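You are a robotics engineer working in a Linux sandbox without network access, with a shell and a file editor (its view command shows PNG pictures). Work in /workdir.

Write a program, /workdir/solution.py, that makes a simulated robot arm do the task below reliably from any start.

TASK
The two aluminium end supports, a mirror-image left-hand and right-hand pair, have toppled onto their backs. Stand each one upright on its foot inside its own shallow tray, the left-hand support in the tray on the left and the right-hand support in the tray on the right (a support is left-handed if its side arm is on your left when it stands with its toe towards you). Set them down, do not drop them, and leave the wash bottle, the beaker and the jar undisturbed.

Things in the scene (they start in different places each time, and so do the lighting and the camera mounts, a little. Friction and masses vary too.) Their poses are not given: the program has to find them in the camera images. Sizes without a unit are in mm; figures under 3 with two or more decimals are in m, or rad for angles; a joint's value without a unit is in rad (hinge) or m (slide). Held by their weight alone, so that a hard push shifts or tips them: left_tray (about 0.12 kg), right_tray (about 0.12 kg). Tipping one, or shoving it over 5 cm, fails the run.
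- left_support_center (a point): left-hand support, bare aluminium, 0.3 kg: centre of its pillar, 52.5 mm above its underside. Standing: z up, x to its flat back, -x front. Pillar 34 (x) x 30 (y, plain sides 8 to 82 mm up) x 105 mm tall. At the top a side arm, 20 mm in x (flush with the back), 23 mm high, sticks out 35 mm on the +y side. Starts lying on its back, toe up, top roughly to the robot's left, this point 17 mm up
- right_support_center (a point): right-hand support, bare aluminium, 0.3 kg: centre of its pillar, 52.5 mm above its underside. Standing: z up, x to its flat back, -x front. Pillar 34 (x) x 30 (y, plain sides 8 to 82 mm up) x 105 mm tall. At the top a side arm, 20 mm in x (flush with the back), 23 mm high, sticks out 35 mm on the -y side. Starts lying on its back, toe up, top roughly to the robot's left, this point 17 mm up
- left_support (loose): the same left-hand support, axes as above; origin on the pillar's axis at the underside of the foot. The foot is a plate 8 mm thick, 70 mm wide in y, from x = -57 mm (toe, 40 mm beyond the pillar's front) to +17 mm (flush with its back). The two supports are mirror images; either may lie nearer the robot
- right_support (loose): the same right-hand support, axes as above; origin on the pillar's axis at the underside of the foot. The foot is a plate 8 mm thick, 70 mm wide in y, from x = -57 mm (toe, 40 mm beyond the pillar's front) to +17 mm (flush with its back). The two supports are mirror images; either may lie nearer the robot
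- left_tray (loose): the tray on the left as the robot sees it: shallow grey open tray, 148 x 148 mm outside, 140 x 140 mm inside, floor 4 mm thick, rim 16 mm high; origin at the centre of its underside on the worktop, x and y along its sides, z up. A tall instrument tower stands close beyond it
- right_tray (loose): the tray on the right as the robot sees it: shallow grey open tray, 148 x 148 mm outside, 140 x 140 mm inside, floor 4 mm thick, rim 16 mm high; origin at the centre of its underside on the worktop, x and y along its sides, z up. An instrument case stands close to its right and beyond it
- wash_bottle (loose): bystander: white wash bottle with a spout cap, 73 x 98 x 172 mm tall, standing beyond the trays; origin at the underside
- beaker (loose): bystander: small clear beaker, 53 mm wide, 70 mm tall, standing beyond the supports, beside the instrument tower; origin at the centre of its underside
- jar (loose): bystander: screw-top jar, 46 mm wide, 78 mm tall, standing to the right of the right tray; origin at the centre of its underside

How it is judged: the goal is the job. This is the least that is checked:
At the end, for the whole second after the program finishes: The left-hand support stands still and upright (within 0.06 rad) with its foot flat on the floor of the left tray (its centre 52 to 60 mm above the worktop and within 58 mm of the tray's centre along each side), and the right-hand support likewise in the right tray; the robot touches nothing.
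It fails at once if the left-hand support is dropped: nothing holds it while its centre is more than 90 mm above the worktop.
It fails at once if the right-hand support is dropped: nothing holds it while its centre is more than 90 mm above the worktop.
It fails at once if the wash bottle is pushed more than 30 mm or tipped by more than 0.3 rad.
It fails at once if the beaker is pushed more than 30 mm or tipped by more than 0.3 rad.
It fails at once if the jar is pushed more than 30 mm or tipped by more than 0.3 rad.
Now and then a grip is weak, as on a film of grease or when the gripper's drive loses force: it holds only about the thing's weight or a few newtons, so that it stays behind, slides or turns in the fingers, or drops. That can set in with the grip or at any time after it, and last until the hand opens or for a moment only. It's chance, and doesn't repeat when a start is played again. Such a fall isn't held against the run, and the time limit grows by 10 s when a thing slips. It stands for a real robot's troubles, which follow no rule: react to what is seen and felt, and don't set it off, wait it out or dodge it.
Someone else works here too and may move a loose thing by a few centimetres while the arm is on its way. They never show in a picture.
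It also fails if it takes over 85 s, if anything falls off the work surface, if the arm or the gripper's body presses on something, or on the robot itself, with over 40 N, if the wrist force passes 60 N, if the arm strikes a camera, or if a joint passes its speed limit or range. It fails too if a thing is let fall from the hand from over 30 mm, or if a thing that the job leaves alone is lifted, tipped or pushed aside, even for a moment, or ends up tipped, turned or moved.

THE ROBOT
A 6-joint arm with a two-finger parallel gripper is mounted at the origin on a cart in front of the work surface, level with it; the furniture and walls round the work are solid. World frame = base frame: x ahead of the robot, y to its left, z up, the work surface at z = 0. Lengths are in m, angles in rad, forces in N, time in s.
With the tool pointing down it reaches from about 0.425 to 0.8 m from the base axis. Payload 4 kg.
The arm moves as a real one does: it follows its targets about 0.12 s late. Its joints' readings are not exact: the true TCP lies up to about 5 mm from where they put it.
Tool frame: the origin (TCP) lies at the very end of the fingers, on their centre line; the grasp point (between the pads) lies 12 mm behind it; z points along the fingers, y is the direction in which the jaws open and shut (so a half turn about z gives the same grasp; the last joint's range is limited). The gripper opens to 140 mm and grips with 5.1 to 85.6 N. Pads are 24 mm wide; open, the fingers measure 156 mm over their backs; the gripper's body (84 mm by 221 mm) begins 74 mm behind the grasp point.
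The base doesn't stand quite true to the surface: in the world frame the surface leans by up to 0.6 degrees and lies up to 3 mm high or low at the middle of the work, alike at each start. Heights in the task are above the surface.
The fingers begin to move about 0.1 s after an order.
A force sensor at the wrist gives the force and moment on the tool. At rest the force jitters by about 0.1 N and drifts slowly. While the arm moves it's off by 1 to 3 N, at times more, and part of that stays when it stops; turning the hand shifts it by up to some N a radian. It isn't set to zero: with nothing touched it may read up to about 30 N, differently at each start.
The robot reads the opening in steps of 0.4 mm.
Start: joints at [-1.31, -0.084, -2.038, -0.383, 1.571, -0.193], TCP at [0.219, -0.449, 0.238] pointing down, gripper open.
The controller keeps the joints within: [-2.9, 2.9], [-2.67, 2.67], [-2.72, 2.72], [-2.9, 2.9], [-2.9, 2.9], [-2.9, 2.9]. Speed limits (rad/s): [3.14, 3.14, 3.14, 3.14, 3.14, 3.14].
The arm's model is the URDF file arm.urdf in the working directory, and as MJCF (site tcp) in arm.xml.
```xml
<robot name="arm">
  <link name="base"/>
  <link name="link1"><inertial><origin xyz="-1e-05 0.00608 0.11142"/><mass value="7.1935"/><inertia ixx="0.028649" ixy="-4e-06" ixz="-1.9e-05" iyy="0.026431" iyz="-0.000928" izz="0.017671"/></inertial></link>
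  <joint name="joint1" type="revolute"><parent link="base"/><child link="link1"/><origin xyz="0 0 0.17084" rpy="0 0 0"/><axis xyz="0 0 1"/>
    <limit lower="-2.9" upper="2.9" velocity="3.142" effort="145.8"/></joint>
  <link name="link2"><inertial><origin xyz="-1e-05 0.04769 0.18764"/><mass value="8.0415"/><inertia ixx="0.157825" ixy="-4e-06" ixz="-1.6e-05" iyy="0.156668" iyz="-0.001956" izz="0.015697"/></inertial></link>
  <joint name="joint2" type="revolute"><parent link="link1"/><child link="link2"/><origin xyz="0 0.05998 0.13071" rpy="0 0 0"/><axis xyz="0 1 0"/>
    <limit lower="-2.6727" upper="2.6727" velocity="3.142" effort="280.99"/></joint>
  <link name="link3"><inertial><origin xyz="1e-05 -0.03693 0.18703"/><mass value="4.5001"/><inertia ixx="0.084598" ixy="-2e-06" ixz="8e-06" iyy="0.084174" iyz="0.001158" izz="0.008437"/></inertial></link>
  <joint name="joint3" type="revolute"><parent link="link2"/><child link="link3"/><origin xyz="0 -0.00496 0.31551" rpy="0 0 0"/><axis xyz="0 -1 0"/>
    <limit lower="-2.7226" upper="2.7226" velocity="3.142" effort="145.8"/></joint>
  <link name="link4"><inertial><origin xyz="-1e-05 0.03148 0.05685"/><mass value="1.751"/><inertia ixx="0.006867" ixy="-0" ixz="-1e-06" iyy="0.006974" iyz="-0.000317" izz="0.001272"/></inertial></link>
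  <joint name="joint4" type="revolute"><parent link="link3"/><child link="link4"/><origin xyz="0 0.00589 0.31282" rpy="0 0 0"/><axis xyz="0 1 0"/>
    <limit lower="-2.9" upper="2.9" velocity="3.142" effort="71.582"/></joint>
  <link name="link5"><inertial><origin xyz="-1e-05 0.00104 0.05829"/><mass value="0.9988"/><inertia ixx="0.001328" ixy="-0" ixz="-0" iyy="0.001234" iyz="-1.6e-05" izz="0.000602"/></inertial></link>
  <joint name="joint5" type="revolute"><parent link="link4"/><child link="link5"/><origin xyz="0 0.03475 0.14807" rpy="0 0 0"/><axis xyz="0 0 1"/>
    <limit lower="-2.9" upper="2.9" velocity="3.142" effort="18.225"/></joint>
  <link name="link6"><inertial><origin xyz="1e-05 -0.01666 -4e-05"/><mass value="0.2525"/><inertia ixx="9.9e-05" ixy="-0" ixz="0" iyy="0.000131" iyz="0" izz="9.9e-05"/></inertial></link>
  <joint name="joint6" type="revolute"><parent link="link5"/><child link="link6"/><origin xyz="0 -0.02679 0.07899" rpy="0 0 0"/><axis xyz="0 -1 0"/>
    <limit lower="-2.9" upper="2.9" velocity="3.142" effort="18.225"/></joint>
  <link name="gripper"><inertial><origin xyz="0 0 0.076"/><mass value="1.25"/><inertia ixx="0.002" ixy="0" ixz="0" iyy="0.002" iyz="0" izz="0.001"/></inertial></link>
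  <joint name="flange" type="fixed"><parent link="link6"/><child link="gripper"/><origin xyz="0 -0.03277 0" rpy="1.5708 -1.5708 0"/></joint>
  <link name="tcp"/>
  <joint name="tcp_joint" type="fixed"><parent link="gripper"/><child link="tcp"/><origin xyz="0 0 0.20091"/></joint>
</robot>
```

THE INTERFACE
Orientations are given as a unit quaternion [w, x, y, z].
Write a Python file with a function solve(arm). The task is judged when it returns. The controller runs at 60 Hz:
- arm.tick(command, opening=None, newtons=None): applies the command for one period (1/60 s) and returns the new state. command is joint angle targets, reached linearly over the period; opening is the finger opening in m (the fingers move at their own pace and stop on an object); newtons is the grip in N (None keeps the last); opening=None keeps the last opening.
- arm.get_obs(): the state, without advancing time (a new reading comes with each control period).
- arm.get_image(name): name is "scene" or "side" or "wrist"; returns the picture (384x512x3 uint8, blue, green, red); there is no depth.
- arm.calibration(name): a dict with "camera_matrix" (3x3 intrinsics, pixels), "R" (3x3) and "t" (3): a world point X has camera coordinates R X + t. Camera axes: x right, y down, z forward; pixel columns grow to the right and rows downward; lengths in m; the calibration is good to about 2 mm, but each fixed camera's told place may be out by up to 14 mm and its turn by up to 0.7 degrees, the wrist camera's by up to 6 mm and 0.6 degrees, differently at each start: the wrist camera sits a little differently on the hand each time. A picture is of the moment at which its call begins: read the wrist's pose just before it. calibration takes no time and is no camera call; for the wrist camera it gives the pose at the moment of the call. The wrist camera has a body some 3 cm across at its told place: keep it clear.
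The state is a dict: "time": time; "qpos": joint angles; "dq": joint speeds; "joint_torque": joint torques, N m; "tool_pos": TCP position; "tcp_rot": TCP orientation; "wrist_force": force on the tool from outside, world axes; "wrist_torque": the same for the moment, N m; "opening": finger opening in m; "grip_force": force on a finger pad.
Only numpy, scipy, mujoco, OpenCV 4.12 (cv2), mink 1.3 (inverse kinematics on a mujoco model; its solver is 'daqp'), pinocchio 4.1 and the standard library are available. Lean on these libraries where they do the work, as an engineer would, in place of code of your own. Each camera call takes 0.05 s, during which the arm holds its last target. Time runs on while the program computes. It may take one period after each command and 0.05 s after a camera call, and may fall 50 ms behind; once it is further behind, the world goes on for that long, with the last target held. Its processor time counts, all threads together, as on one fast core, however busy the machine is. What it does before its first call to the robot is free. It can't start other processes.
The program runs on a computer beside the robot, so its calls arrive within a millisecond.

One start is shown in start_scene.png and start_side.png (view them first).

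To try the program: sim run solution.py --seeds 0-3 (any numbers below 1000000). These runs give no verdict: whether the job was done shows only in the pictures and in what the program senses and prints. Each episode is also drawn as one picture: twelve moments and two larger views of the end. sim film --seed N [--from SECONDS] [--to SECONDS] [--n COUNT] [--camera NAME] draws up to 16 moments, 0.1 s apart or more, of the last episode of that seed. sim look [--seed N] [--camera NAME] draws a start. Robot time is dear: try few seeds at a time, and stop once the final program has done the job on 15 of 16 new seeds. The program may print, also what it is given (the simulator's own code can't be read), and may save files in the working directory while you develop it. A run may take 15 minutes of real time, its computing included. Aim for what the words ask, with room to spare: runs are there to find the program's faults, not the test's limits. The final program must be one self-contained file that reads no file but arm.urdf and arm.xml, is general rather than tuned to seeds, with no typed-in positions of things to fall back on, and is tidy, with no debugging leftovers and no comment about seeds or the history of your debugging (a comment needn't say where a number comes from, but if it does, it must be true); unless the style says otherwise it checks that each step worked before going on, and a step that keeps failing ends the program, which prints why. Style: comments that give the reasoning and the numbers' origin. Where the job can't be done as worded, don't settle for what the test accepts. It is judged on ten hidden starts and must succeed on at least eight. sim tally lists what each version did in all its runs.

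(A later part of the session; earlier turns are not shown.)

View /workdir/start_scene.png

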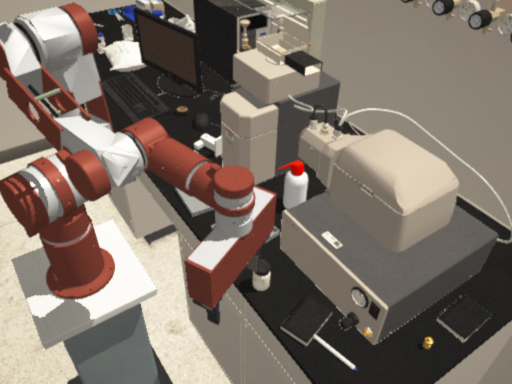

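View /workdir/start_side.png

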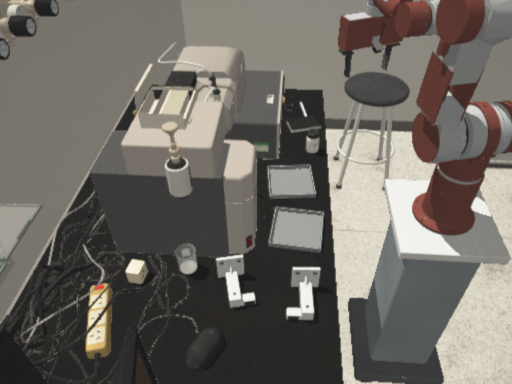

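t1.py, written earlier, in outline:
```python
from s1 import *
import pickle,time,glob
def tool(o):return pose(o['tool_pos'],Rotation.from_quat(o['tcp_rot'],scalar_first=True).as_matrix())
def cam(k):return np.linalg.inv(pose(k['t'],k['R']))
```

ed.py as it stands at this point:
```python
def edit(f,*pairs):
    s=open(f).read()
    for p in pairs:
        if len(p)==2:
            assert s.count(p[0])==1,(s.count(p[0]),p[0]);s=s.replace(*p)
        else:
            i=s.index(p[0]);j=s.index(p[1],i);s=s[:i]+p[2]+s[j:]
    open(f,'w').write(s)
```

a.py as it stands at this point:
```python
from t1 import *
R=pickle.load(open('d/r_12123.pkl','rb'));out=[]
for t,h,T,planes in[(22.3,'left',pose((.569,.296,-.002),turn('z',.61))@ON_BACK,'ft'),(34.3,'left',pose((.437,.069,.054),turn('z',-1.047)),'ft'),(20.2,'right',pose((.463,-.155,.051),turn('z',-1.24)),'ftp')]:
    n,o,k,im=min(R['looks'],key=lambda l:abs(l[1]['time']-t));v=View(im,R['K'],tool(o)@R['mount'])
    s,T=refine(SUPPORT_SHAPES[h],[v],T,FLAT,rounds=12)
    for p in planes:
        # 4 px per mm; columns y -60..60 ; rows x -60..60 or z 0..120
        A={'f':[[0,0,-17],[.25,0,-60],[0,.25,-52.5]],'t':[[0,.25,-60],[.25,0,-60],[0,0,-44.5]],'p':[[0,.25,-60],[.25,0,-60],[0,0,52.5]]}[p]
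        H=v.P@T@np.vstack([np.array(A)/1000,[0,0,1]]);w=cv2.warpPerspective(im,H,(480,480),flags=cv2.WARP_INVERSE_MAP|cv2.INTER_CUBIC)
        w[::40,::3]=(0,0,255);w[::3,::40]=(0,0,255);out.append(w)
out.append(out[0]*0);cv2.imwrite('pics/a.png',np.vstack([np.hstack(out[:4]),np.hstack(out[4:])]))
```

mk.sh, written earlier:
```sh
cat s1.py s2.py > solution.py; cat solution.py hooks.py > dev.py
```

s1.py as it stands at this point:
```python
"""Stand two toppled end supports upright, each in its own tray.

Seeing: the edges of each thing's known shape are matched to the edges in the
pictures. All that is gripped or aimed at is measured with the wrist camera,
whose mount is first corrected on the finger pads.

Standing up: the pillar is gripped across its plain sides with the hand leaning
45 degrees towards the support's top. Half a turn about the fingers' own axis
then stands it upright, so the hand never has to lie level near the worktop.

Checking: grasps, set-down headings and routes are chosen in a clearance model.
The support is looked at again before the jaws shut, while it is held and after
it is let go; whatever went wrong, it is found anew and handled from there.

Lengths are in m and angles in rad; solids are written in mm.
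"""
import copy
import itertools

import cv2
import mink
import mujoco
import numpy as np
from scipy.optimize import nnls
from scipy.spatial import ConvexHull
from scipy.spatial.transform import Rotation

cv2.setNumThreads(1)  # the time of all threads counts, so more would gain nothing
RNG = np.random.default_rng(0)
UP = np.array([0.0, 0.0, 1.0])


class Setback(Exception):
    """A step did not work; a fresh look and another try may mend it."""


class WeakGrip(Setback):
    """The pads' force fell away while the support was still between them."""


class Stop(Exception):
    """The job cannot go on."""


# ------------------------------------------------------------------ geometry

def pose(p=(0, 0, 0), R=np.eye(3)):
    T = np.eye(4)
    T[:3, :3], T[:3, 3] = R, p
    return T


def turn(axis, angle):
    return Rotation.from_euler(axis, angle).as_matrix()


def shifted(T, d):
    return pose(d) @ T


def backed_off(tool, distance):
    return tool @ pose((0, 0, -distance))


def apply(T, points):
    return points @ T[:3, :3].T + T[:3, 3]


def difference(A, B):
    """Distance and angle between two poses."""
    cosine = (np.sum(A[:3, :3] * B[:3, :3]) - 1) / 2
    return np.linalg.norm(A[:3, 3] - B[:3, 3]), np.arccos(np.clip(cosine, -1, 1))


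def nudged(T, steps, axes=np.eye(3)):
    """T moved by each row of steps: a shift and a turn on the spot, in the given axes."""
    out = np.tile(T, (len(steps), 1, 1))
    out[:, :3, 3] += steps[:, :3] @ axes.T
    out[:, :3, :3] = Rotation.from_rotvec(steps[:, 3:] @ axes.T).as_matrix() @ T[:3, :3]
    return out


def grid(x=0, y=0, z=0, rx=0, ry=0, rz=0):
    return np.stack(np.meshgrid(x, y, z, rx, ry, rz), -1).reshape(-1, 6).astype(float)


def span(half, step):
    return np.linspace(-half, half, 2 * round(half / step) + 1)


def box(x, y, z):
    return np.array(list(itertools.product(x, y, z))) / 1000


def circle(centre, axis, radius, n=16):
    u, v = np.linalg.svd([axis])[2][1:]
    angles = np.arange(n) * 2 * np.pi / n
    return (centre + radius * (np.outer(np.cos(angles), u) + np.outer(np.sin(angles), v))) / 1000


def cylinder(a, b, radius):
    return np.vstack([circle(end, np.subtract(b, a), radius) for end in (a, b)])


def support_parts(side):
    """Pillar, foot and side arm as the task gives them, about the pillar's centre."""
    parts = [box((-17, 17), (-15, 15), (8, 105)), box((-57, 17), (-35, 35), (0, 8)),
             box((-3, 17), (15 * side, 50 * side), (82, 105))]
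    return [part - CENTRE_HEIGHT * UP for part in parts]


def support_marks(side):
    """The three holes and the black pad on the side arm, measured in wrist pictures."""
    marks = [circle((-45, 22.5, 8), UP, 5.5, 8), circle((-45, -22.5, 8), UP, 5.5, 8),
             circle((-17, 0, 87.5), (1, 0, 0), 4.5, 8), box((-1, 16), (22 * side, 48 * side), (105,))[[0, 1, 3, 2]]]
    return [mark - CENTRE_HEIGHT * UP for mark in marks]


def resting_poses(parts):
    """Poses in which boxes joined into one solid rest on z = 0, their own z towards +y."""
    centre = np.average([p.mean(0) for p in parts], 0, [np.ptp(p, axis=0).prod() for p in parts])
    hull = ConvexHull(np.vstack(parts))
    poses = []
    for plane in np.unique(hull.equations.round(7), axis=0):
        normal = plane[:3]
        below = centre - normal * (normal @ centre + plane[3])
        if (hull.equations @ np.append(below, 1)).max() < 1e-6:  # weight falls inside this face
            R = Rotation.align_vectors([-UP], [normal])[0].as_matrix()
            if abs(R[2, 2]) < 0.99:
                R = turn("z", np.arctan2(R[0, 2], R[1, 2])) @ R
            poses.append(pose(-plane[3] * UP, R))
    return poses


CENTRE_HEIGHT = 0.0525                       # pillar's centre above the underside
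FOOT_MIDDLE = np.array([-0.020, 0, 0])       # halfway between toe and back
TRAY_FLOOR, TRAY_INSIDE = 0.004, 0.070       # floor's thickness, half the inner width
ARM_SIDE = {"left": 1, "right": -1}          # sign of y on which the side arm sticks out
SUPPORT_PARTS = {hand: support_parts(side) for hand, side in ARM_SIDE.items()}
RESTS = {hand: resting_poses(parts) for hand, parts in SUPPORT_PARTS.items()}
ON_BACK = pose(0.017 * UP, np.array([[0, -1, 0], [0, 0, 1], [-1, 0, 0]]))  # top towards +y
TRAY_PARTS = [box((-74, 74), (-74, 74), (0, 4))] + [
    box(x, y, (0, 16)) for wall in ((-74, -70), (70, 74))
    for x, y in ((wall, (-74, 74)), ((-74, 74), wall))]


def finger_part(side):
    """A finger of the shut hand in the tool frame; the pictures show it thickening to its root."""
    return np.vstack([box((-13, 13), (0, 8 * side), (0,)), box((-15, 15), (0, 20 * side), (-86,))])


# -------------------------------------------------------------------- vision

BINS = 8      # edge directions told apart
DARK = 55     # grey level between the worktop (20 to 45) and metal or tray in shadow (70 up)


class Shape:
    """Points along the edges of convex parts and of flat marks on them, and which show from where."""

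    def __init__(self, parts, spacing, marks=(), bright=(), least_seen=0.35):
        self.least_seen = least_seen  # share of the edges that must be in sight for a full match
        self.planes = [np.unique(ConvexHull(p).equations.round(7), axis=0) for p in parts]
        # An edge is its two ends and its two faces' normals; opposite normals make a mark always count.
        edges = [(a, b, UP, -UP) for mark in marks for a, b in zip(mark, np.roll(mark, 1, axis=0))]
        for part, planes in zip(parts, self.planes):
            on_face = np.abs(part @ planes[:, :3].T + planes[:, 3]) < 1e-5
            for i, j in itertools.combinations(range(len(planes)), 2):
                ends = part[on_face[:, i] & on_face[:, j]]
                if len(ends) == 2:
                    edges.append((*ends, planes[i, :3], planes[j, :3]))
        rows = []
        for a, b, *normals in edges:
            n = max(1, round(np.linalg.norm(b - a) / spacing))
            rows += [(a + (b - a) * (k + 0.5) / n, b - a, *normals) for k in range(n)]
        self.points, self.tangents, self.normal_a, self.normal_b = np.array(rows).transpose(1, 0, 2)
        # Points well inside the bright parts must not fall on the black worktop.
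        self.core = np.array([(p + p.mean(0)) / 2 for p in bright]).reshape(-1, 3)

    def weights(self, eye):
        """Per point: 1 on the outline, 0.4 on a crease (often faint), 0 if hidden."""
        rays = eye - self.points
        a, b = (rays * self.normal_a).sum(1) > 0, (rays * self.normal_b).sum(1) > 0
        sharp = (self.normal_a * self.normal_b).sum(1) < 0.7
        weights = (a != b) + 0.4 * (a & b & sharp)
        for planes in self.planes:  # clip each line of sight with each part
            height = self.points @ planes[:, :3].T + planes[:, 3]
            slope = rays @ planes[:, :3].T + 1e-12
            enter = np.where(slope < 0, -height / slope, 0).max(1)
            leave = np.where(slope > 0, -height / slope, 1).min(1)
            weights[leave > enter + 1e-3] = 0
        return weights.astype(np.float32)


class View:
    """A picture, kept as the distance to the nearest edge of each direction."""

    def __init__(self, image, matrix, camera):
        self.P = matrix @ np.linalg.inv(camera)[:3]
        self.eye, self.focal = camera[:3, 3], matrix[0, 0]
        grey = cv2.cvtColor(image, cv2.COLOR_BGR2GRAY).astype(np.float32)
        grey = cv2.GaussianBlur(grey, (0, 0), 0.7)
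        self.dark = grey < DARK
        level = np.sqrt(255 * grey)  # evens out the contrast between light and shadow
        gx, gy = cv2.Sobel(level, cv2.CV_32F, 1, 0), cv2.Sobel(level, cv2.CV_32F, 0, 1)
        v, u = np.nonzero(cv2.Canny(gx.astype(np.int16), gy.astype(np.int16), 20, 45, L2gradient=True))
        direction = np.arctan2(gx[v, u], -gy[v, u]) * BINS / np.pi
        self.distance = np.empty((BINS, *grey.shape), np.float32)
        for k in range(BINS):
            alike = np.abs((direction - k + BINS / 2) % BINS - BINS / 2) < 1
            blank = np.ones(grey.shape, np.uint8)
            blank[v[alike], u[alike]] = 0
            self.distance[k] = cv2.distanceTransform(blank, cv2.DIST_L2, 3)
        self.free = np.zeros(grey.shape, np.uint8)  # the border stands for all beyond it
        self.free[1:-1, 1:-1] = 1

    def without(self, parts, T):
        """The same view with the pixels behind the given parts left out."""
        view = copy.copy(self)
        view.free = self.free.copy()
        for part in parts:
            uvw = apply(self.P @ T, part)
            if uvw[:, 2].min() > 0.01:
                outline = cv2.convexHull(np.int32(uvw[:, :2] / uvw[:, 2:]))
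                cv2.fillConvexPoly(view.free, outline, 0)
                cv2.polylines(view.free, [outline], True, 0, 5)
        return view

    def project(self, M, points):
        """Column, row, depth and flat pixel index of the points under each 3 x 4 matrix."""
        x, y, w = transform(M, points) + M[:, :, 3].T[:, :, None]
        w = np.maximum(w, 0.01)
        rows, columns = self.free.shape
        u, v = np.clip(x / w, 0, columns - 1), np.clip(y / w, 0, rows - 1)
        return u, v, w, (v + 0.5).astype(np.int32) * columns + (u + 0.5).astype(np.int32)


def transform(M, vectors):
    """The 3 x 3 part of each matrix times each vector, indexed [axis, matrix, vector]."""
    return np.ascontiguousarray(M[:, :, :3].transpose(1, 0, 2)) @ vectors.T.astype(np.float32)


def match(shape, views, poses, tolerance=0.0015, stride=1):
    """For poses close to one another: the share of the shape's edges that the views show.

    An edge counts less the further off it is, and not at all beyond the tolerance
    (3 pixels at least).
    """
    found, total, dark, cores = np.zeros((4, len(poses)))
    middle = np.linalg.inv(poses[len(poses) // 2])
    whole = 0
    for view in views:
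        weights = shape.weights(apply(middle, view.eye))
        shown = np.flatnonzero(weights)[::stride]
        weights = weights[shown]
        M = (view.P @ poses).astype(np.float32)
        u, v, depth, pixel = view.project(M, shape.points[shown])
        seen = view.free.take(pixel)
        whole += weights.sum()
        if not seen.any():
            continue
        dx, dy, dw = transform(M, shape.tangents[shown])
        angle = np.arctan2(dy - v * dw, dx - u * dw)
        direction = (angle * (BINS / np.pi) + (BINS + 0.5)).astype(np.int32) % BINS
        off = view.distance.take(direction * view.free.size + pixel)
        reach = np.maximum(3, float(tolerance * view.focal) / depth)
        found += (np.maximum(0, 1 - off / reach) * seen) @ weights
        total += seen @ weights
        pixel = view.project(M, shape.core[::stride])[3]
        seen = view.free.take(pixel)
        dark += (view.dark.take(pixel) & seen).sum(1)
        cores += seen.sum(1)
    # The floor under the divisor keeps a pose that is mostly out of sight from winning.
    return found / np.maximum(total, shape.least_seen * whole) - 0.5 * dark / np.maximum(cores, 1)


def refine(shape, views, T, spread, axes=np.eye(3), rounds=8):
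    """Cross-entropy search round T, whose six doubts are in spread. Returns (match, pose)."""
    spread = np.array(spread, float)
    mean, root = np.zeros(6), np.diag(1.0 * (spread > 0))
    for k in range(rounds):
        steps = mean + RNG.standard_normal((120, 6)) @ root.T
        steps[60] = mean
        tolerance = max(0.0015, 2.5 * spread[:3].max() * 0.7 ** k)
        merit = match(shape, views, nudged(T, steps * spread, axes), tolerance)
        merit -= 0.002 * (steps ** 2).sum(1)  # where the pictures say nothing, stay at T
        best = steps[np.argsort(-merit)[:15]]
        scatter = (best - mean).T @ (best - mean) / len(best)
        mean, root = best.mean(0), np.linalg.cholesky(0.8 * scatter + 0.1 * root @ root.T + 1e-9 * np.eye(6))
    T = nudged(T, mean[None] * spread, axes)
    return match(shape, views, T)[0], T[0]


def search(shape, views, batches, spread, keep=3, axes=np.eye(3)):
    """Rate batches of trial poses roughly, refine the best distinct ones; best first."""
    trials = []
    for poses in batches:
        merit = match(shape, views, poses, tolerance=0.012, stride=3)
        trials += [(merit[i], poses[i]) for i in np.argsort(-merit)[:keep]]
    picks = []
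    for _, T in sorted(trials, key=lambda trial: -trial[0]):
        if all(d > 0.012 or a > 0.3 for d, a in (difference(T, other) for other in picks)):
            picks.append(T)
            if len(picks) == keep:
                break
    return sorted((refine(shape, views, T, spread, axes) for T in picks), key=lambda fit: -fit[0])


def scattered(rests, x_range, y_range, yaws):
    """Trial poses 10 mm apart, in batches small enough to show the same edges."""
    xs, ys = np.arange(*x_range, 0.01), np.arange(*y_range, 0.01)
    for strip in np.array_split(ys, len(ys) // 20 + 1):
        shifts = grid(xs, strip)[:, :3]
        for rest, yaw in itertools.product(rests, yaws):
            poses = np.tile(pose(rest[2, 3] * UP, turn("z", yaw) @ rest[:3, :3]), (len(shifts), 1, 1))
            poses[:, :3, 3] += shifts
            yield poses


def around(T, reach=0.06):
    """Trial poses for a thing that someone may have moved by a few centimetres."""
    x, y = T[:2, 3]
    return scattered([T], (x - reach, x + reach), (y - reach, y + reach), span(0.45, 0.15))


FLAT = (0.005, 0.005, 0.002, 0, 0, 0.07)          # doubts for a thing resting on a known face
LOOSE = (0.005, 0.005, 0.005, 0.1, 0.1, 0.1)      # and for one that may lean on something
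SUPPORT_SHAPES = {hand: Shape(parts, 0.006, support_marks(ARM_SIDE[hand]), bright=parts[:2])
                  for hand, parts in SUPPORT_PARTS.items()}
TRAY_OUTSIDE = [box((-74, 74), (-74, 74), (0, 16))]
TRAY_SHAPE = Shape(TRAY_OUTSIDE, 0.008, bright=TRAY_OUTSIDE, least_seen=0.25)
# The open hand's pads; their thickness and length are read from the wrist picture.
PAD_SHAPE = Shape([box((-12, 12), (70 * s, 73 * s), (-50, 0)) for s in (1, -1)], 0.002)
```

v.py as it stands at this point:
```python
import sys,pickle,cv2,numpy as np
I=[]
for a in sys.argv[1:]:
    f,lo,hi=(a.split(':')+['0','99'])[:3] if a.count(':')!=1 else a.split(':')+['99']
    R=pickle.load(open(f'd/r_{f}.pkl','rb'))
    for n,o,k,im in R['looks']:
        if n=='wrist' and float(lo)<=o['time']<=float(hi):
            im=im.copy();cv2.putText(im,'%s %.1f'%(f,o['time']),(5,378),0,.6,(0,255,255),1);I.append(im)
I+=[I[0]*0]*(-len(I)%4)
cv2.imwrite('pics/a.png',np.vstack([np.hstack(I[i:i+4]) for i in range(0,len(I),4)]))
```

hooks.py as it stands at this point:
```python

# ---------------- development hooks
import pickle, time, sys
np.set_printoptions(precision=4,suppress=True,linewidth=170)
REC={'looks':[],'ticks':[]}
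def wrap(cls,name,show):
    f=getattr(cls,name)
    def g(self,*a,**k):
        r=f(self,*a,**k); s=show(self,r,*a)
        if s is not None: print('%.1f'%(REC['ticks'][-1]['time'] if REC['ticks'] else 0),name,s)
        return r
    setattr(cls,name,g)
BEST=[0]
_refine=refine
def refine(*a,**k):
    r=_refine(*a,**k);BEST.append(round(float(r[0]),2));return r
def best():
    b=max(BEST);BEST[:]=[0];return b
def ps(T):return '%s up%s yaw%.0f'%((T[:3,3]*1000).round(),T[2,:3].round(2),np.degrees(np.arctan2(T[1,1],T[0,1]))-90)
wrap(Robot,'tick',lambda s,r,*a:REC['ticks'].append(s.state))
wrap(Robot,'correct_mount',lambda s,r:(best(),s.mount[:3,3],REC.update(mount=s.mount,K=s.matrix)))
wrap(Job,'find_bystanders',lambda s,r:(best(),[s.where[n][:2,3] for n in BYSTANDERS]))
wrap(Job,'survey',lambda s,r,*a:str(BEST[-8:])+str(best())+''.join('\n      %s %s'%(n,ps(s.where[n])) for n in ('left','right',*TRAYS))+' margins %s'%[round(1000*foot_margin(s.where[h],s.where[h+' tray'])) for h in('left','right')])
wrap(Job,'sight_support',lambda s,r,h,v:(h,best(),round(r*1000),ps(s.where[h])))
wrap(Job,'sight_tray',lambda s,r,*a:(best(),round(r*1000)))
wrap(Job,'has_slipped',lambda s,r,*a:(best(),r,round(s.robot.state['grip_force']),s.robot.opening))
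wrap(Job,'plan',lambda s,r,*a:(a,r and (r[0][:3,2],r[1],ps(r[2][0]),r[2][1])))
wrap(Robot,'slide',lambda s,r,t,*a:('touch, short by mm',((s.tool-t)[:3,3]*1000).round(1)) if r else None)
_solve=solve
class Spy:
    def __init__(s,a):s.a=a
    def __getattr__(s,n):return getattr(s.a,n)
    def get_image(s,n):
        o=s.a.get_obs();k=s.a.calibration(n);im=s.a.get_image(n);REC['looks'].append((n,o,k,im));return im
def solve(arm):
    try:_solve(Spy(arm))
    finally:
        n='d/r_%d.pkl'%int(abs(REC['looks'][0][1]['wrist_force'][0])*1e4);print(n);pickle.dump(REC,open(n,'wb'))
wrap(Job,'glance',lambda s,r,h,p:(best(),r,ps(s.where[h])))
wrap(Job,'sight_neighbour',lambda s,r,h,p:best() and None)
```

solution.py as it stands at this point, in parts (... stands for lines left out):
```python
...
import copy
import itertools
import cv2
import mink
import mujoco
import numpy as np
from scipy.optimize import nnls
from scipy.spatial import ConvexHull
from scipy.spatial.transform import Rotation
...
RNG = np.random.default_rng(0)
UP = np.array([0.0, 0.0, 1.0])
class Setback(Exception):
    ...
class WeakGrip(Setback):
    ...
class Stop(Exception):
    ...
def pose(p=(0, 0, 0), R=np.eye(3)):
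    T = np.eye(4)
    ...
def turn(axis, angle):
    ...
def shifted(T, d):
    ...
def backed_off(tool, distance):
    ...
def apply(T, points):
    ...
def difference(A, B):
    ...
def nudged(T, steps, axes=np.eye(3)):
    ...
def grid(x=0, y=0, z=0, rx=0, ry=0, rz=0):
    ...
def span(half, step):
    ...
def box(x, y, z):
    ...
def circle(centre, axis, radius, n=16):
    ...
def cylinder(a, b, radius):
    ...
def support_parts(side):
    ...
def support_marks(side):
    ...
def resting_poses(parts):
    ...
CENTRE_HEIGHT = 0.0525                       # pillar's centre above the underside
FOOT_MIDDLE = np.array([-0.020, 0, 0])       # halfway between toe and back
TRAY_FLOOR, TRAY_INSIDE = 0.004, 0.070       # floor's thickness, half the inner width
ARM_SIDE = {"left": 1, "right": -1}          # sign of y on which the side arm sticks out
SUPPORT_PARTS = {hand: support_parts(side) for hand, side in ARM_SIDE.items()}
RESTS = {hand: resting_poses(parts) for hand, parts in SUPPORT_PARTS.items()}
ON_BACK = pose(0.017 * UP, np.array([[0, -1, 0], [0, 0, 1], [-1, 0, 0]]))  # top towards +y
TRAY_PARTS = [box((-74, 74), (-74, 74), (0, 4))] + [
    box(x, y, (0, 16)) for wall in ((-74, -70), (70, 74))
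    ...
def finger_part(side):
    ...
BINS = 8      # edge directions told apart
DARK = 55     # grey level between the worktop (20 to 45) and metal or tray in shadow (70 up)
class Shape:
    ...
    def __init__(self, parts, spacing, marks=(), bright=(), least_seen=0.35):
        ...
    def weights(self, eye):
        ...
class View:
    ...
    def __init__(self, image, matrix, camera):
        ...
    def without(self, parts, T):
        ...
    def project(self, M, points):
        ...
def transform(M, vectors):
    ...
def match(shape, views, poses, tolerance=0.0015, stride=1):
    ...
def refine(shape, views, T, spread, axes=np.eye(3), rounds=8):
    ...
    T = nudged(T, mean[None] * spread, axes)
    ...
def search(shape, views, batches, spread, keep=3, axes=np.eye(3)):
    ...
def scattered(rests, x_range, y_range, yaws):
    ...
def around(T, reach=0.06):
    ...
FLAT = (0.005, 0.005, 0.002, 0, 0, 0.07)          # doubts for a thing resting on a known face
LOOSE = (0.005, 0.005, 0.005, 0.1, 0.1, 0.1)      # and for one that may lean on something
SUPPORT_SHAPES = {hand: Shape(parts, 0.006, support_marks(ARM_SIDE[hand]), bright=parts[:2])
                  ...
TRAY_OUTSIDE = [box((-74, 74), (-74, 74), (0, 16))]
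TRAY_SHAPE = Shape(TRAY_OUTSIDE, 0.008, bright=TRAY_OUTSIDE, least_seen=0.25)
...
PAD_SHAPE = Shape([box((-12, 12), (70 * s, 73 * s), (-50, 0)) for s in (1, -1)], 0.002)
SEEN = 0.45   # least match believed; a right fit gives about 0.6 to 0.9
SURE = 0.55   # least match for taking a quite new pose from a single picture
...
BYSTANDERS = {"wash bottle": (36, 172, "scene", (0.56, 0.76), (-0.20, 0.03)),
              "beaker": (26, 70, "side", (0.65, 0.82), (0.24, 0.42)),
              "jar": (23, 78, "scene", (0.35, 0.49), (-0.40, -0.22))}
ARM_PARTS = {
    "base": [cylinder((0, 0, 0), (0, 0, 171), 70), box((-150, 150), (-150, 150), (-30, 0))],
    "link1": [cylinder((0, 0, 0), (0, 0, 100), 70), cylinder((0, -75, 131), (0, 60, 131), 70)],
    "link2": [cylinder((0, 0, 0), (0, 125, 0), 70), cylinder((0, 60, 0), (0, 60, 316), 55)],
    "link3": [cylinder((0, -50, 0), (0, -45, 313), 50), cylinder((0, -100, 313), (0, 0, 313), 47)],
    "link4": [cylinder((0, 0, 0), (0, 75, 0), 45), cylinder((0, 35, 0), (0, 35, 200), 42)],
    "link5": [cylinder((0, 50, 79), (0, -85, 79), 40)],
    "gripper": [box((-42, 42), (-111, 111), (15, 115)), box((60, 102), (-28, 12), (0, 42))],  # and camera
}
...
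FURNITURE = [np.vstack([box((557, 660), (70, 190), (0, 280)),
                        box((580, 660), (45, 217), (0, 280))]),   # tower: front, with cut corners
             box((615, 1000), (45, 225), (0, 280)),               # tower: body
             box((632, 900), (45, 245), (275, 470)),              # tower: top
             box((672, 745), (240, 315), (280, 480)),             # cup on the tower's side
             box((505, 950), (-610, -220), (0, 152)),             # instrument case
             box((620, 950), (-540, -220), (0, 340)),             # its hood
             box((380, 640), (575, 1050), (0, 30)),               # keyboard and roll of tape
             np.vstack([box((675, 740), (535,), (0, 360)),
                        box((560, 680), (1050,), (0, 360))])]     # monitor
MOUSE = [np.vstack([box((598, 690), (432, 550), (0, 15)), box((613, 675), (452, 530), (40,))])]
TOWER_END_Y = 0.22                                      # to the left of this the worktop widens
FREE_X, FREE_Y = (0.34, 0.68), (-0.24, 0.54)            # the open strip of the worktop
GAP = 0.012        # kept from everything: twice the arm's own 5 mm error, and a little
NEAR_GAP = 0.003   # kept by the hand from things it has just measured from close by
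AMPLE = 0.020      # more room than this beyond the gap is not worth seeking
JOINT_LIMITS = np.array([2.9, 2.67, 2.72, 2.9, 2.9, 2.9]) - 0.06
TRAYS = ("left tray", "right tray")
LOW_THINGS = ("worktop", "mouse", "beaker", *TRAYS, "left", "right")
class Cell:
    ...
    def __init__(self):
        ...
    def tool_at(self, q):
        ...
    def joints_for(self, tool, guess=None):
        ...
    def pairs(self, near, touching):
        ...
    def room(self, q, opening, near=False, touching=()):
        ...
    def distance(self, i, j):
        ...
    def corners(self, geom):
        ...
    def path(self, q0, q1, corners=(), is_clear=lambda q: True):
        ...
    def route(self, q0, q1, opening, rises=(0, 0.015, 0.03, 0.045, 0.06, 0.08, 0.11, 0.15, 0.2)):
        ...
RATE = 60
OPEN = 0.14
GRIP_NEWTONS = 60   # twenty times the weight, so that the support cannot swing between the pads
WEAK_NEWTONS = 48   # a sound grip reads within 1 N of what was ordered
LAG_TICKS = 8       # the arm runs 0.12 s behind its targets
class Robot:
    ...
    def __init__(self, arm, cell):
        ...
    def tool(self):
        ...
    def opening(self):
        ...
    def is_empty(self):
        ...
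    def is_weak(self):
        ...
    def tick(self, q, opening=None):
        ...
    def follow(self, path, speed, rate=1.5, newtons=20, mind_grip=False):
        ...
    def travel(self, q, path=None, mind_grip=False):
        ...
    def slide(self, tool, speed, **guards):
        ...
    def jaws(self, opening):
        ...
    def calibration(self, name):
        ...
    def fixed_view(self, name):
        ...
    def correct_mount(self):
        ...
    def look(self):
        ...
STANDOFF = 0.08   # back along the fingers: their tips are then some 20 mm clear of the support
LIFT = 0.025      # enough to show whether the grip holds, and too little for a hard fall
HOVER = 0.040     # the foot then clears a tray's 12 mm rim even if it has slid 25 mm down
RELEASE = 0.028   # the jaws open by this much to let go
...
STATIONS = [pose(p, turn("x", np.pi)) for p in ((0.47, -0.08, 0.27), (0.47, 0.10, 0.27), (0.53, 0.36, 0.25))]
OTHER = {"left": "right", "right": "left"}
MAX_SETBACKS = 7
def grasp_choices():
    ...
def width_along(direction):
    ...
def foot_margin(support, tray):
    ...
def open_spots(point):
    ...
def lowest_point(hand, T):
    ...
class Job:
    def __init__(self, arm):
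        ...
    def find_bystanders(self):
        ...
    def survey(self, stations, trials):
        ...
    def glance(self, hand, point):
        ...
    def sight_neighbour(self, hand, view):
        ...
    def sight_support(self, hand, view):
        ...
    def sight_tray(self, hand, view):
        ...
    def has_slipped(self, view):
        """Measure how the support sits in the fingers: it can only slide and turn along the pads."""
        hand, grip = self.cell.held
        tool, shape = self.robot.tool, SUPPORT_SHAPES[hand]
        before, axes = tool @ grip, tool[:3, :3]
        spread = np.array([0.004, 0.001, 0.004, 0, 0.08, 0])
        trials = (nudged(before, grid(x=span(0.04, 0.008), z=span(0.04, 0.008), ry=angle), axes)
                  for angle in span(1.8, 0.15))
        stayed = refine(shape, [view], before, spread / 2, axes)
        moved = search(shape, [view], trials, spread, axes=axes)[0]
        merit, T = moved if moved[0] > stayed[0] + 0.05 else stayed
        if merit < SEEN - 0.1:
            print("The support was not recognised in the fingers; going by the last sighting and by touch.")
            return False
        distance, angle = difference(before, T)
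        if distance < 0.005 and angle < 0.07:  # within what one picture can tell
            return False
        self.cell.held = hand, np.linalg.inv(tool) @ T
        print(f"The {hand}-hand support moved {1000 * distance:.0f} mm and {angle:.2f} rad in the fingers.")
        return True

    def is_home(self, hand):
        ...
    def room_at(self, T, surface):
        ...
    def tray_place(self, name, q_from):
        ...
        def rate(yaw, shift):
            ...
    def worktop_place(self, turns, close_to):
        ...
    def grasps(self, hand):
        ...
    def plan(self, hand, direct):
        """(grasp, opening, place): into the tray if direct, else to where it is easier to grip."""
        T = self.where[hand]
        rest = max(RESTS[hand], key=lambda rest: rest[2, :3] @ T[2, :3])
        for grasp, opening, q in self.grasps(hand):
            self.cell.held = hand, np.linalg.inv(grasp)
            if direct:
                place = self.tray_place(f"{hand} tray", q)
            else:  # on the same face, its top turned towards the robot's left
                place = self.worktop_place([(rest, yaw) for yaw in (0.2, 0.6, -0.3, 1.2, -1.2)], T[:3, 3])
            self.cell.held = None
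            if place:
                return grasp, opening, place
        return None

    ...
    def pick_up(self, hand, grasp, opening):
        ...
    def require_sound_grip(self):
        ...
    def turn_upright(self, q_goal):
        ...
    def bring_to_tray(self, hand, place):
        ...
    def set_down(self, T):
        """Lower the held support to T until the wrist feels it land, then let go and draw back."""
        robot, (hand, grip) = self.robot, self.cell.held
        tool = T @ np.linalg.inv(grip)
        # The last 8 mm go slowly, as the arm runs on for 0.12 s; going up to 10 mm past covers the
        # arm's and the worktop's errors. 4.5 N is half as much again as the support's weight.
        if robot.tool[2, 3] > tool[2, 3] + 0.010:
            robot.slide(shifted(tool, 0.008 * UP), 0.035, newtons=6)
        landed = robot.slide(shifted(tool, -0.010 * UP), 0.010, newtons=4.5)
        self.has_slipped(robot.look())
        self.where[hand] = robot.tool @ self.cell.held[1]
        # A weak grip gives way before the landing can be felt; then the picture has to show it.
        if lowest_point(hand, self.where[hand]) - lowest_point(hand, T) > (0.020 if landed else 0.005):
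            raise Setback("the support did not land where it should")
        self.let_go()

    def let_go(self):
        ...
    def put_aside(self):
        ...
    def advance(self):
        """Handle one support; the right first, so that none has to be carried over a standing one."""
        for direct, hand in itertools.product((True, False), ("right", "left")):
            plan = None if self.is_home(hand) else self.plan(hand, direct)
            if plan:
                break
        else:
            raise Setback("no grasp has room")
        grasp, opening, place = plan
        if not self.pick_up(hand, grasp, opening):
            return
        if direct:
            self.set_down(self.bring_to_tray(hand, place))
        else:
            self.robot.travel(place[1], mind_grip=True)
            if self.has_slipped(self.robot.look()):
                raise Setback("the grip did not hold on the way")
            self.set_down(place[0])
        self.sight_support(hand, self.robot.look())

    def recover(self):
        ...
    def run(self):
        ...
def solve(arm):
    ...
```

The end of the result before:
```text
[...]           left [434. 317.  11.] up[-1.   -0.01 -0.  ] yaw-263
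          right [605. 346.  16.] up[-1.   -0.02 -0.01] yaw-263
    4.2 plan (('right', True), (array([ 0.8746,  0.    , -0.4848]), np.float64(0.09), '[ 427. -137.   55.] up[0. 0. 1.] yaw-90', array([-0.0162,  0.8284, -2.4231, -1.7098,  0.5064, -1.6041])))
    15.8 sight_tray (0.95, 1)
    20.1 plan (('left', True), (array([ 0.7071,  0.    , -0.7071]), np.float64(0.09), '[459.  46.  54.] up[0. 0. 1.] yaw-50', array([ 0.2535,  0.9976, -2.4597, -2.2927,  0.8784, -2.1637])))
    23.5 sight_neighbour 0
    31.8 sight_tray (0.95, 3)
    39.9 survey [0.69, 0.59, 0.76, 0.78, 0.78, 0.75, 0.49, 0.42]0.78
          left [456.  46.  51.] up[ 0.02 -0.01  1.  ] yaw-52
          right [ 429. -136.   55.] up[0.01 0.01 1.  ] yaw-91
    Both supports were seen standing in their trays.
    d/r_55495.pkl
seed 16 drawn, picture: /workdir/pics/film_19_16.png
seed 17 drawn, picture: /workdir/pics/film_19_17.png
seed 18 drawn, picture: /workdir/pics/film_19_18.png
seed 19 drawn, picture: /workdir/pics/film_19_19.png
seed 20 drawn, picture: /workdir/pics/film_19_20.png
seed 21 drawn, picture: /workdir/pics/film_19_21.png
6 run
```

```bash
cd /workdir; python3 v.py 94139:12:19.5 36429:25:29; sed -n '/seed 19/,/seed 20/p' o4 | sed -n '22,34p'; python3 - <<'E'
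import pickle,numpy as np
np.set_printoptions(precision=3,suppress=True)
T=pickle.load(open(f'd/r_36429.pkl','rb'))['ticks']
for o in T[::5]:
    if 25.2<o['time']<28.3:print(round(o['time'],2),o['tool_pos'][2].round(4),o['wrist_force'],round(o['grip_force'],1),round(o['opening'],4))
E
cat > t5.py <<'E'
from t1 import *
import solution as S
import s1
for f in sorted(glob.glob('d/r_*')):
    R=pickle.load(open(f,'rb'));row=[]
    for n,o,k,im in R['looks']:
        if n!='wrist' or not .028<o['opening']<.031:continue
        v=View(im,R['K'],R['mount']);v.free[330:]=0;v=v.without([finger_part(s)+[0,s*.015,0] for s in(1,-1)],np.eye(4))
        G=[g for t in list(S.grasp_choices())[0:20:4] for g in t];sp=np.array([.004,.001,.004,0,.08,0])
        (s,T),h=max(((refine(SUPPORT_SHAPES[h],[v],np.linalg.inv(g),sp/2),h) for h in SUPPORT_SHAPES for g in G),key=lambda a:a[0][0])
        tr=(nudged(T,grid(x=span(.04,.008),z=span(.04,.008),ry=a)) for a in span(1.8,.15) if abs(a)>.4)
        alt=[a for a in search(SUPPORT_SHAPES[h],[v],tr,sp) if difference(a[1],T)[1]>.2]
        def share(T):
            sh=SUPPORT_SHAPES[h];w=sh.weights(apply(np.linalg.inv(T),v.eye));return (v.free.take(v.project((v.P@T[None]).astype('f'),sh.points)[3])@w)[0]/w.sum()
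        if alt:row.append('%d(%d)/%d(%d)'%(100*s,100*share(T),100*alt[0][0],100*share(alt[0][1])))
    print(f[4:-4],*row)
E
OPENBLAS_NUM_THREADS=1 python3 t5.py
```

View /workdir/pics/a.png

```text
    23.0 sight_support ('left', 0.71, 3, '[594. 327.  15.] up[-1.  0.  0.] yaw-265')
    23.0 sight_neighbour 0
    24.9 sight_support ('left', 0.79, 2, '[594. 327.  13.] up[-1.  0.  0.] yaw-265')
    Setback at 25.9 s: the grip went weak.
    25.9 has_slipped (0.84, False, 19, 0.030005)
    27.5 slide ('touch, short by mm', array([0.5, 0.1, 2.8]))
    The left-hand support moved 6 mm and 0.02 rad in the fingers.
    27.5 has_slipped (0.83, True, 19, 0.030005)
    28.9 glance (0.76, True, '[595. 327.  16.] up[-1.   -0.01 -0.03] yaw-265')
    28.9 plan (('left', True), (array([ 0.7986,  0.    , -0.6018]), np.float64(0.09), '[469.  77.  53.] up[0. 0. 1.] yaw-50', array([ 0.3756,  1.084 , -2.3451, -2.2565,  0.7114, -2.0777])))
    30.2 sight_support ('left', 0.73, 2, '[595. 327.  15.] up[-1.  0.  0.] yaw-265')
    30.2 sight_neighbour 0
    32.2 sight_support ('left', 0.8, 2, '[595. 327.  13.] up[-1. -0.  0.] yaw-265')
25.27 0.0138 [-3.268 -8.857  9.047] 0.0 0.0621
25.35 0.0139 [-3.459 -8.825  9.2  ] 0.0 0.0438
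25.43 0.0138 [-4.149 -7.622  8.317] 59.9 0.0297
25.52 0.0138 [-3.358 -8.597  8.507] 59.9 0.0297
25.6 0.0138 [-3.406 -8.678  8.688] 59.9 0.0297
25.68 0.0139 [-3.522 -8.705  8.693] 19.6 0.03
25.77 0.0139 [-2.504 -8.552  8.208] 18.7 0.03
25.85 0.0146 [-3.289 -9.983  7.157] 18.7 0.03
25.93 0.0161 [-4.008 -8.845  7.247] 18.7 0.03
26.07 0.0167 [-3.189 -8.935  7.11 ] 18.7 0.03
26.15 0.0167 [-3.176 -8.778  7.142] 18.7 0.03
26.23 0.0167 [-3.475 -9.007  7.546] 18.7 0.03
26.32 0.0167 [-3.182 -9.191  7.479] 18.7 0.03
26.4 0.0167 [-4.27  -9.312  8.778] 18.7 0.03
26.48 0.0164 [-4.062 -9.547 10.842] 18.7 0.03
26.57 0.0155 [-3.469 -8.788 10.939] 18.7 0.03
26.65 0.0144 [-2.862 -8.641 10.684] 18.7 0.03
26.73 0.0134 [-1.964 -8.792 11.24 ] 18.7 0.03
26.82 0.0123 [-2.379 -8.232 10.77 ] 18.7 0.03
26.9 0.0113 [-2.417 -8.318 10.223] 18.7 0.03
26.98 0.0103 [-2.559 -8.841 10.537] 18.7 0.03
27.07 0.0094 [-2.114 -8.849 10.571] 18.7 0.03
27.15 0.0085 [-3.014 -8.726 10.613] 18.7 0.03
27.23 0.0077 [-4.041 -8.931 13.148] 19.5 0.03
27.32 0.0076 [-4.582 -8.976 14.765] 19.0 0.03
27.4 0.0076 [-4.114 -8.979 13.806] 18.7 0.03
27.48 0.0076 [-3.974 -8.67  14.01 ] 18.7 0.03
27.62 0.0076 [-4.16  -8.961 14.004] 18.7 0.03
27.7 0.0073 [-10.199 -10.462  19.477] 5.5 0.0346
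27.78 0.0074 [-13.08  -10.404  20.477] 5.7 0.0501
27.87 0.0074 [-13.47  -10.391  20.25 ] 5.6 0.0561
27.95 0.0074 [-14.833 -10.677  22.113] 6.3 0.0572
28.03 0.0074 [-15.236 -10.767  21.973] 6.4 0.0575
28.12 0.0076 [ -9.163 -10.947  16.236] 3.7 0.0575
28.2 0.0098 [ -4.609 -10.792   6.03 ] 0.0 0.0575
28.28 0.0184 [-1.54  -9.729  9.007] 0.0 0.0575
110094 81(47)/53(43) 76(59)/49(42) 77(47)/35(42) 76(47)/35(81) 82(47)/41(41) 82(47)/37(45) 67(47)/39(36) 69(47)/36(37)
12123 70(43)/68(43) 70(43)/56(38) 70(43)/59(44) 77(59)/51(42) 71(59)/49(41) 69(59)/42(45)
18474 79(47)/50(42) 79(47)/43(43) 79(47)/39(53) 81(47)/51(42) 78(47)/48(43) 71(59)/45(41) 71(47)/50(45)
22505 75(59)/40(39) 76(59)/48(41) 66(59)/42(39) 80(59)/45(40) 75(59)/34(77) 67(59)/32(33)
29030 75(59)/36(67) 73(59)/32(35) 59(47)/40(41) 75(47)/42(41) 68(59)/40(41) 57(47)/44(54)
36149 75(59)/40(41) 76(47)/55(60) 78(47)/50(41) 84(47)/42(41) 80(59)/43(41) 74(59)/48(73)
36429 79(59)/40(41) 78(59)/42(35) 72(59)/43(41) 70(59)/41(41) 83(57)/41(60) 84(57)/37(63) 81(57)/57(78) 74(57)/42(50) 77(57)/44(57) 65(57)/46(41)
44601 62(43)/58(75)
47100 82(59)/44(41) 66(59)/38(39) 65(59)/49(45) 65(59)/46(37) 77(59)/51(70) 68(59)/43(41) 65(59)/43(47) 63(59)/40(41)
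49019 85(59)/57(43) 72(59)/52(42) 70(59)/41(41) 69(59)/51(42) 72(47)/52(42) 73(47)/41(75) 69(47)/44(36) 68(47)/45(35)
54725 64(44)/41(35) 65(44)/44(90) 76(59)/45(41) 71(48)/42(44) 66(47)/41(41) 66(47)/45(41) 69(47)/54(58)
55495 90(57)/44(56) 73(57)/59(54) 79(57)/49(36) 71(57)/56(75) 84(47)/43(41) 81(59)/58(43) 77(59)/38(59) 79(47)/34(39)
66122 62(44)/42(35) 66(44)/51(44) 79(47)/40(77) 81(47)/39(75) 75(47)/48(41) 82(59)/42(40) 77(47)/39(41) 71(47)/39(41)
94139 72(59)/48(75) 76(47)/43(47) 50(59)/55(41) 50(47)/55(41) 70(47)/39(41) 72(47)/43(41) 75(47)/56(42) 59(47)/47(45) 68(47)/43(48)
```

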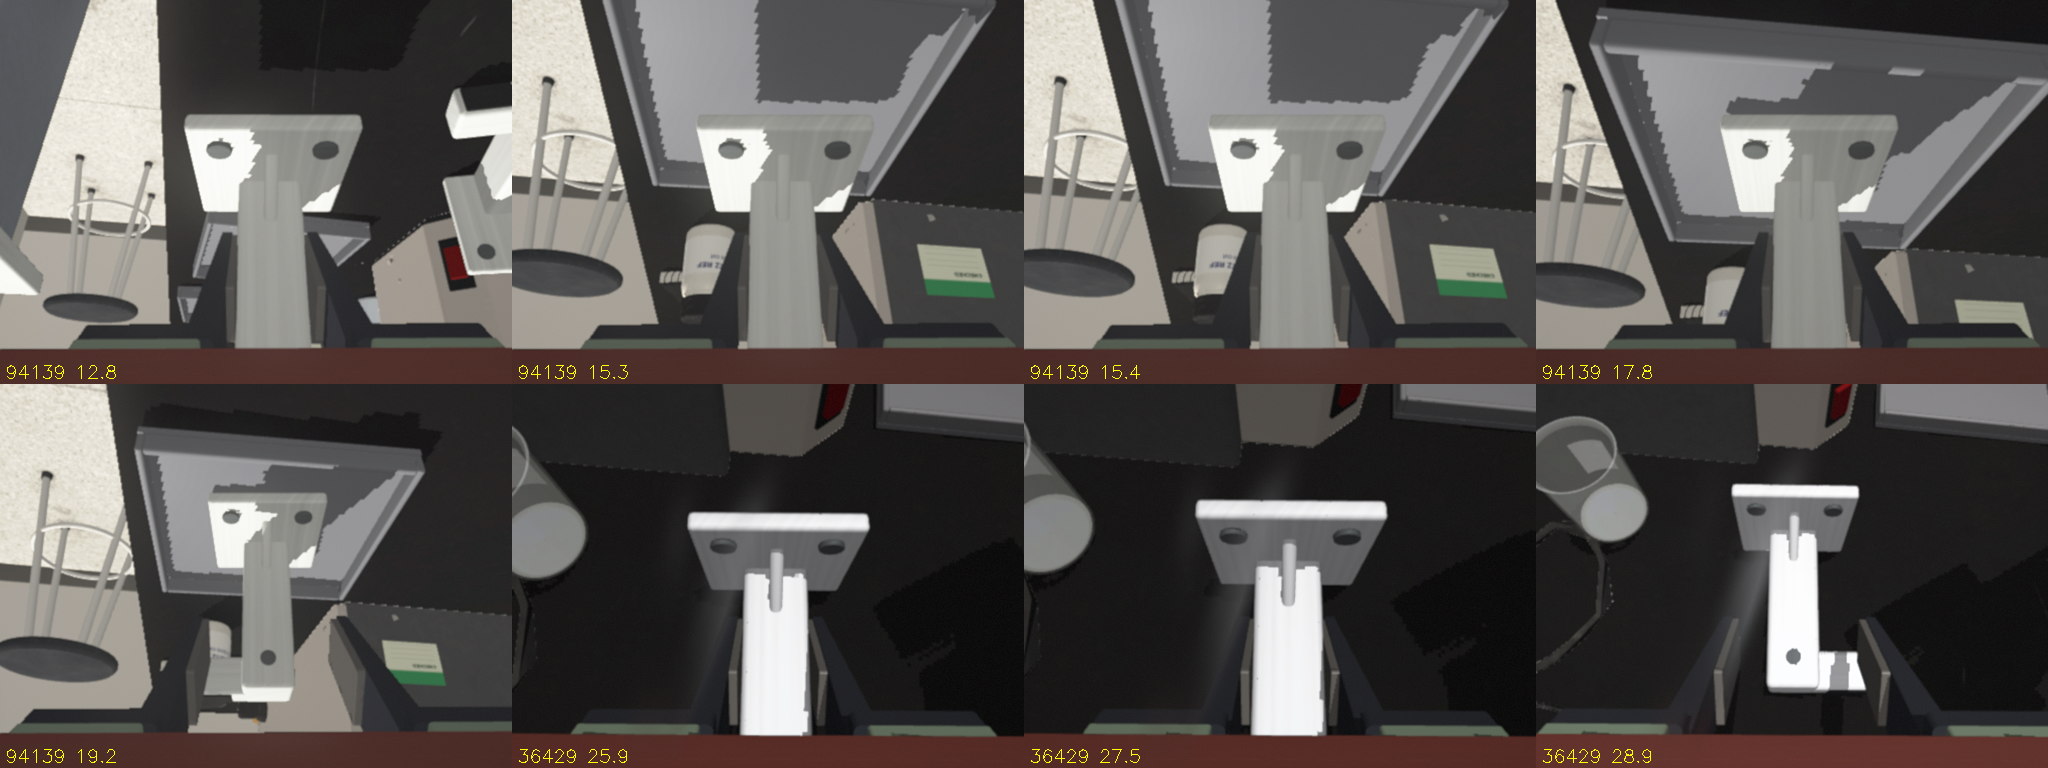

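```bash
cd /workdir; python3 - <<'E'
from ed import edit
edit('s1.py',
('        grey = cv2.cvtColor','        v, u = np.nonzero','''        smooth = cv2.GaussianBlur(image.astype(np.float32), (0, 0), 0.7)
        grey = cv2.cvtColor(smooth, cv2.COLOR_BGR2GRAY)
        self.dark = grey < DARK
        # The root evens out light and shadow. Metal in shadow can be just as bright as a lit tray
        # and differ only in tint, so tint counts too: the strongest gradient of the three is taken.
        level = cv2.transform(np.sqrt(255 * smooth), np.array([[0.2, 0.5, 0.3], [-1.5, 3, -1.5], [1.5, 0, -1.5]]))
        level[..., 1:] = cv2.GaussianBlur(level, (0, 0), 1.0)[..., 1:]
        gx, gy = cv2.Sobel(level, cv2.CV_32F, 1, 0), cv2.Sobel(level, cv2.CV_32F, 0, 1)
        strongest = np.argmax(gx * gx + gy * gy, axis=2)[..., None]
        gx, gy = (np.take_along_axis(g, strongest, 2)[..., 0] for g in (gx, gy))
'''))
edit('s2.py',
("        merit, T = moved if moved[0] > stayed[0] + 0.05 else stayed\n","""        # The pillar's sides look alike at any angle, so a larger turn needs more proof.
        merit, T = moved if moved[0] > stayed[0] + 0.05 + 0.06 * difference(before, moved[1])[1] else stayed
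"""),
('        # The last 8 mm','        if robot.tool[2, 3] > tool','''        # The last 8 mm go slowly, as the arm runs on for 0.12 s. Going 8 mm past covers the arm's and
        # the worktop's errors; a weak grip gets half that, or the fingers would slide on to the worktop.
        past = 0.004 if robot.is_weak else 0.008
'''),
("-0.010 * UP), 0.010, newtons=4.5)","-past * UP), 0.010, newtons=4.5)  # 1.5 times its weight"),
('''        rest = max(RESTS[hand], key=lambda rest: rest[2, :3] @ T[2, :3])
''','''        # Best on the same face with its top towards the robot's left, but any lie in the open helps.
        rests = sorted(RESTS[hand], key=lambda rest: -rest[2, :3] @ T[2, :3])
        turns = [(rest, yaw) for yaws in ((0.2, 0.6, -0.3), (1.2, -1.2, 2.1, -2.1, 3.1))
                 for rest in rests if rest[2, 2] > -0.9 for yaw in yaws]
'''),
('''            if direct:
                place = self.tray_place''','            self.cell.held = None\n            if place','''            place = self.tray_place(f"{hand} tray", q) if direct else self.worktop_place(turns, T[:3, 3])
'''))
E
sed -i 's/best() and None/[best(),None][1]/' hooks.py
sh mk.sh; export OPENBLAS_NUM_THREADS=1; python3 t2.py 0 80 w >o3 & python3 t5.py; wait; grep -c FAIL o3; awk '$4>2 && $3=="ok"' o3
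cat > a.py <<'E'
from t1 import *
I=[]
for f,t in [('94139',15.3),('29030',65.1),('12123',38.1),('36429',27.5),('47100',15.7),('55495',0)]:
    R=pickle.load(open(f'd/r_{f}.pkl','rb'));n,o,k,im=min(R['looks'],key=lambda l:abs(l[1]['time']-t));t0=time.process_time();v=View(im,R['K'],np.eye(4));print(time.process_time()-t0);im=im.copy();im[v.distance.min(0)==0]=(0,255,0);I.append(im)
cv2.imwrite('pics/a.png',np.vstack([np.hstack(I[:3]),np.hstack(I[3:])]))
E
python3 a.py
```

View /workdir/pics/a.png

```text
110094 80(47)/54(43) 83(59)/49(42) 77(47)/36(41) 76(47)/35(81) 82(47)/41(41) 80(47)/38(45) 68(47)/39(38) 68(47)/36(37)
12123 71(43)/68(43) 70(43)/63(43) 70(43)/61(45) 77(59)/50(42) 71(59)/49(41) 69(59)/45(45)
18474 79(47)/51(42) 79(47)/47(54) 79(47)/44(57) 81(47)/47(42) 78(47)/48(43) 72(47)/44(41) 71(59)/50(45)
22505 75(59)/43(40) 75(59)/48(42) 66(59)/46(33) 80(59)/44(39) 76(59)/49(42) 73(59)/35(34)
29030 74(59)/34(68) 73(59)/39(77) 59(47)/40(41) 75(47)/41(41) 68(59)/42(41) 57(47)/38(57)
36149 77(47)/40(41) 76(47)/56(43) 78(47)/50(41) 82(59)/41(41) 80(59)/43(41) 74(47)/46(41)
36429 80(59)/41(41) 79(59)/43(35) 72(59)/43(41) 69(59)/45(43) 83(57)/41(64) 83(57)/37(40) 82(57)/38(63) 72(57)/46(45) 77(57)/45(36) 67(57)/45(39)
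44601 61(43)/57(40)
47100 82(59)/44(41) 66(59)/43(39) 65(59)/47(41) 65(59)/47(37) 77(59)/52(70) 68(59)/42(41) 65(59)/43(47) 63(59)/39(41)
49019 85(59)/44(42) 73(59)/49(42) 70(59)/44(41) 68(59)/50(42) 71(47)/44(41) 73(47)/48(42) 69(47)/44(36) 68(47)/36(58)
54725 64(44)/46(33) 65(45)/48(45) 76(59)/52(42) 71(48)/46(44) 66(47)/41(41) 65(47)/52(37) 68(47)/54(62)
55495 89(57)/44(60) 73(57)/57(54) 79(57)/38(56) 72(57)/44(41) 83(47)/47(43) 80(59)/59(43) 78(59)/42(54) 79(47)/33(39)
66122 64(44)/42(33) 66(44)/52(44) 79(47)/41(78) 81(47)/43(36) 75(47)/47(41) 82(59)/42(40) 77(47)/38(41) 73(47)/40(41)
94139 72(59)/41(41) 75(47)/41(41) 50(47)/55(41) 50(47)/56(47) 69(47)/34(41) 72(47)/44(41) 75(47)/54(42) 60(47)/49(45) 69(47)/45(46)
12
0.024789620000000012
0.023905389000000055
0.02088759600000001
0.02175081599999995
0.020044426000000004
0.019689135000000024
```

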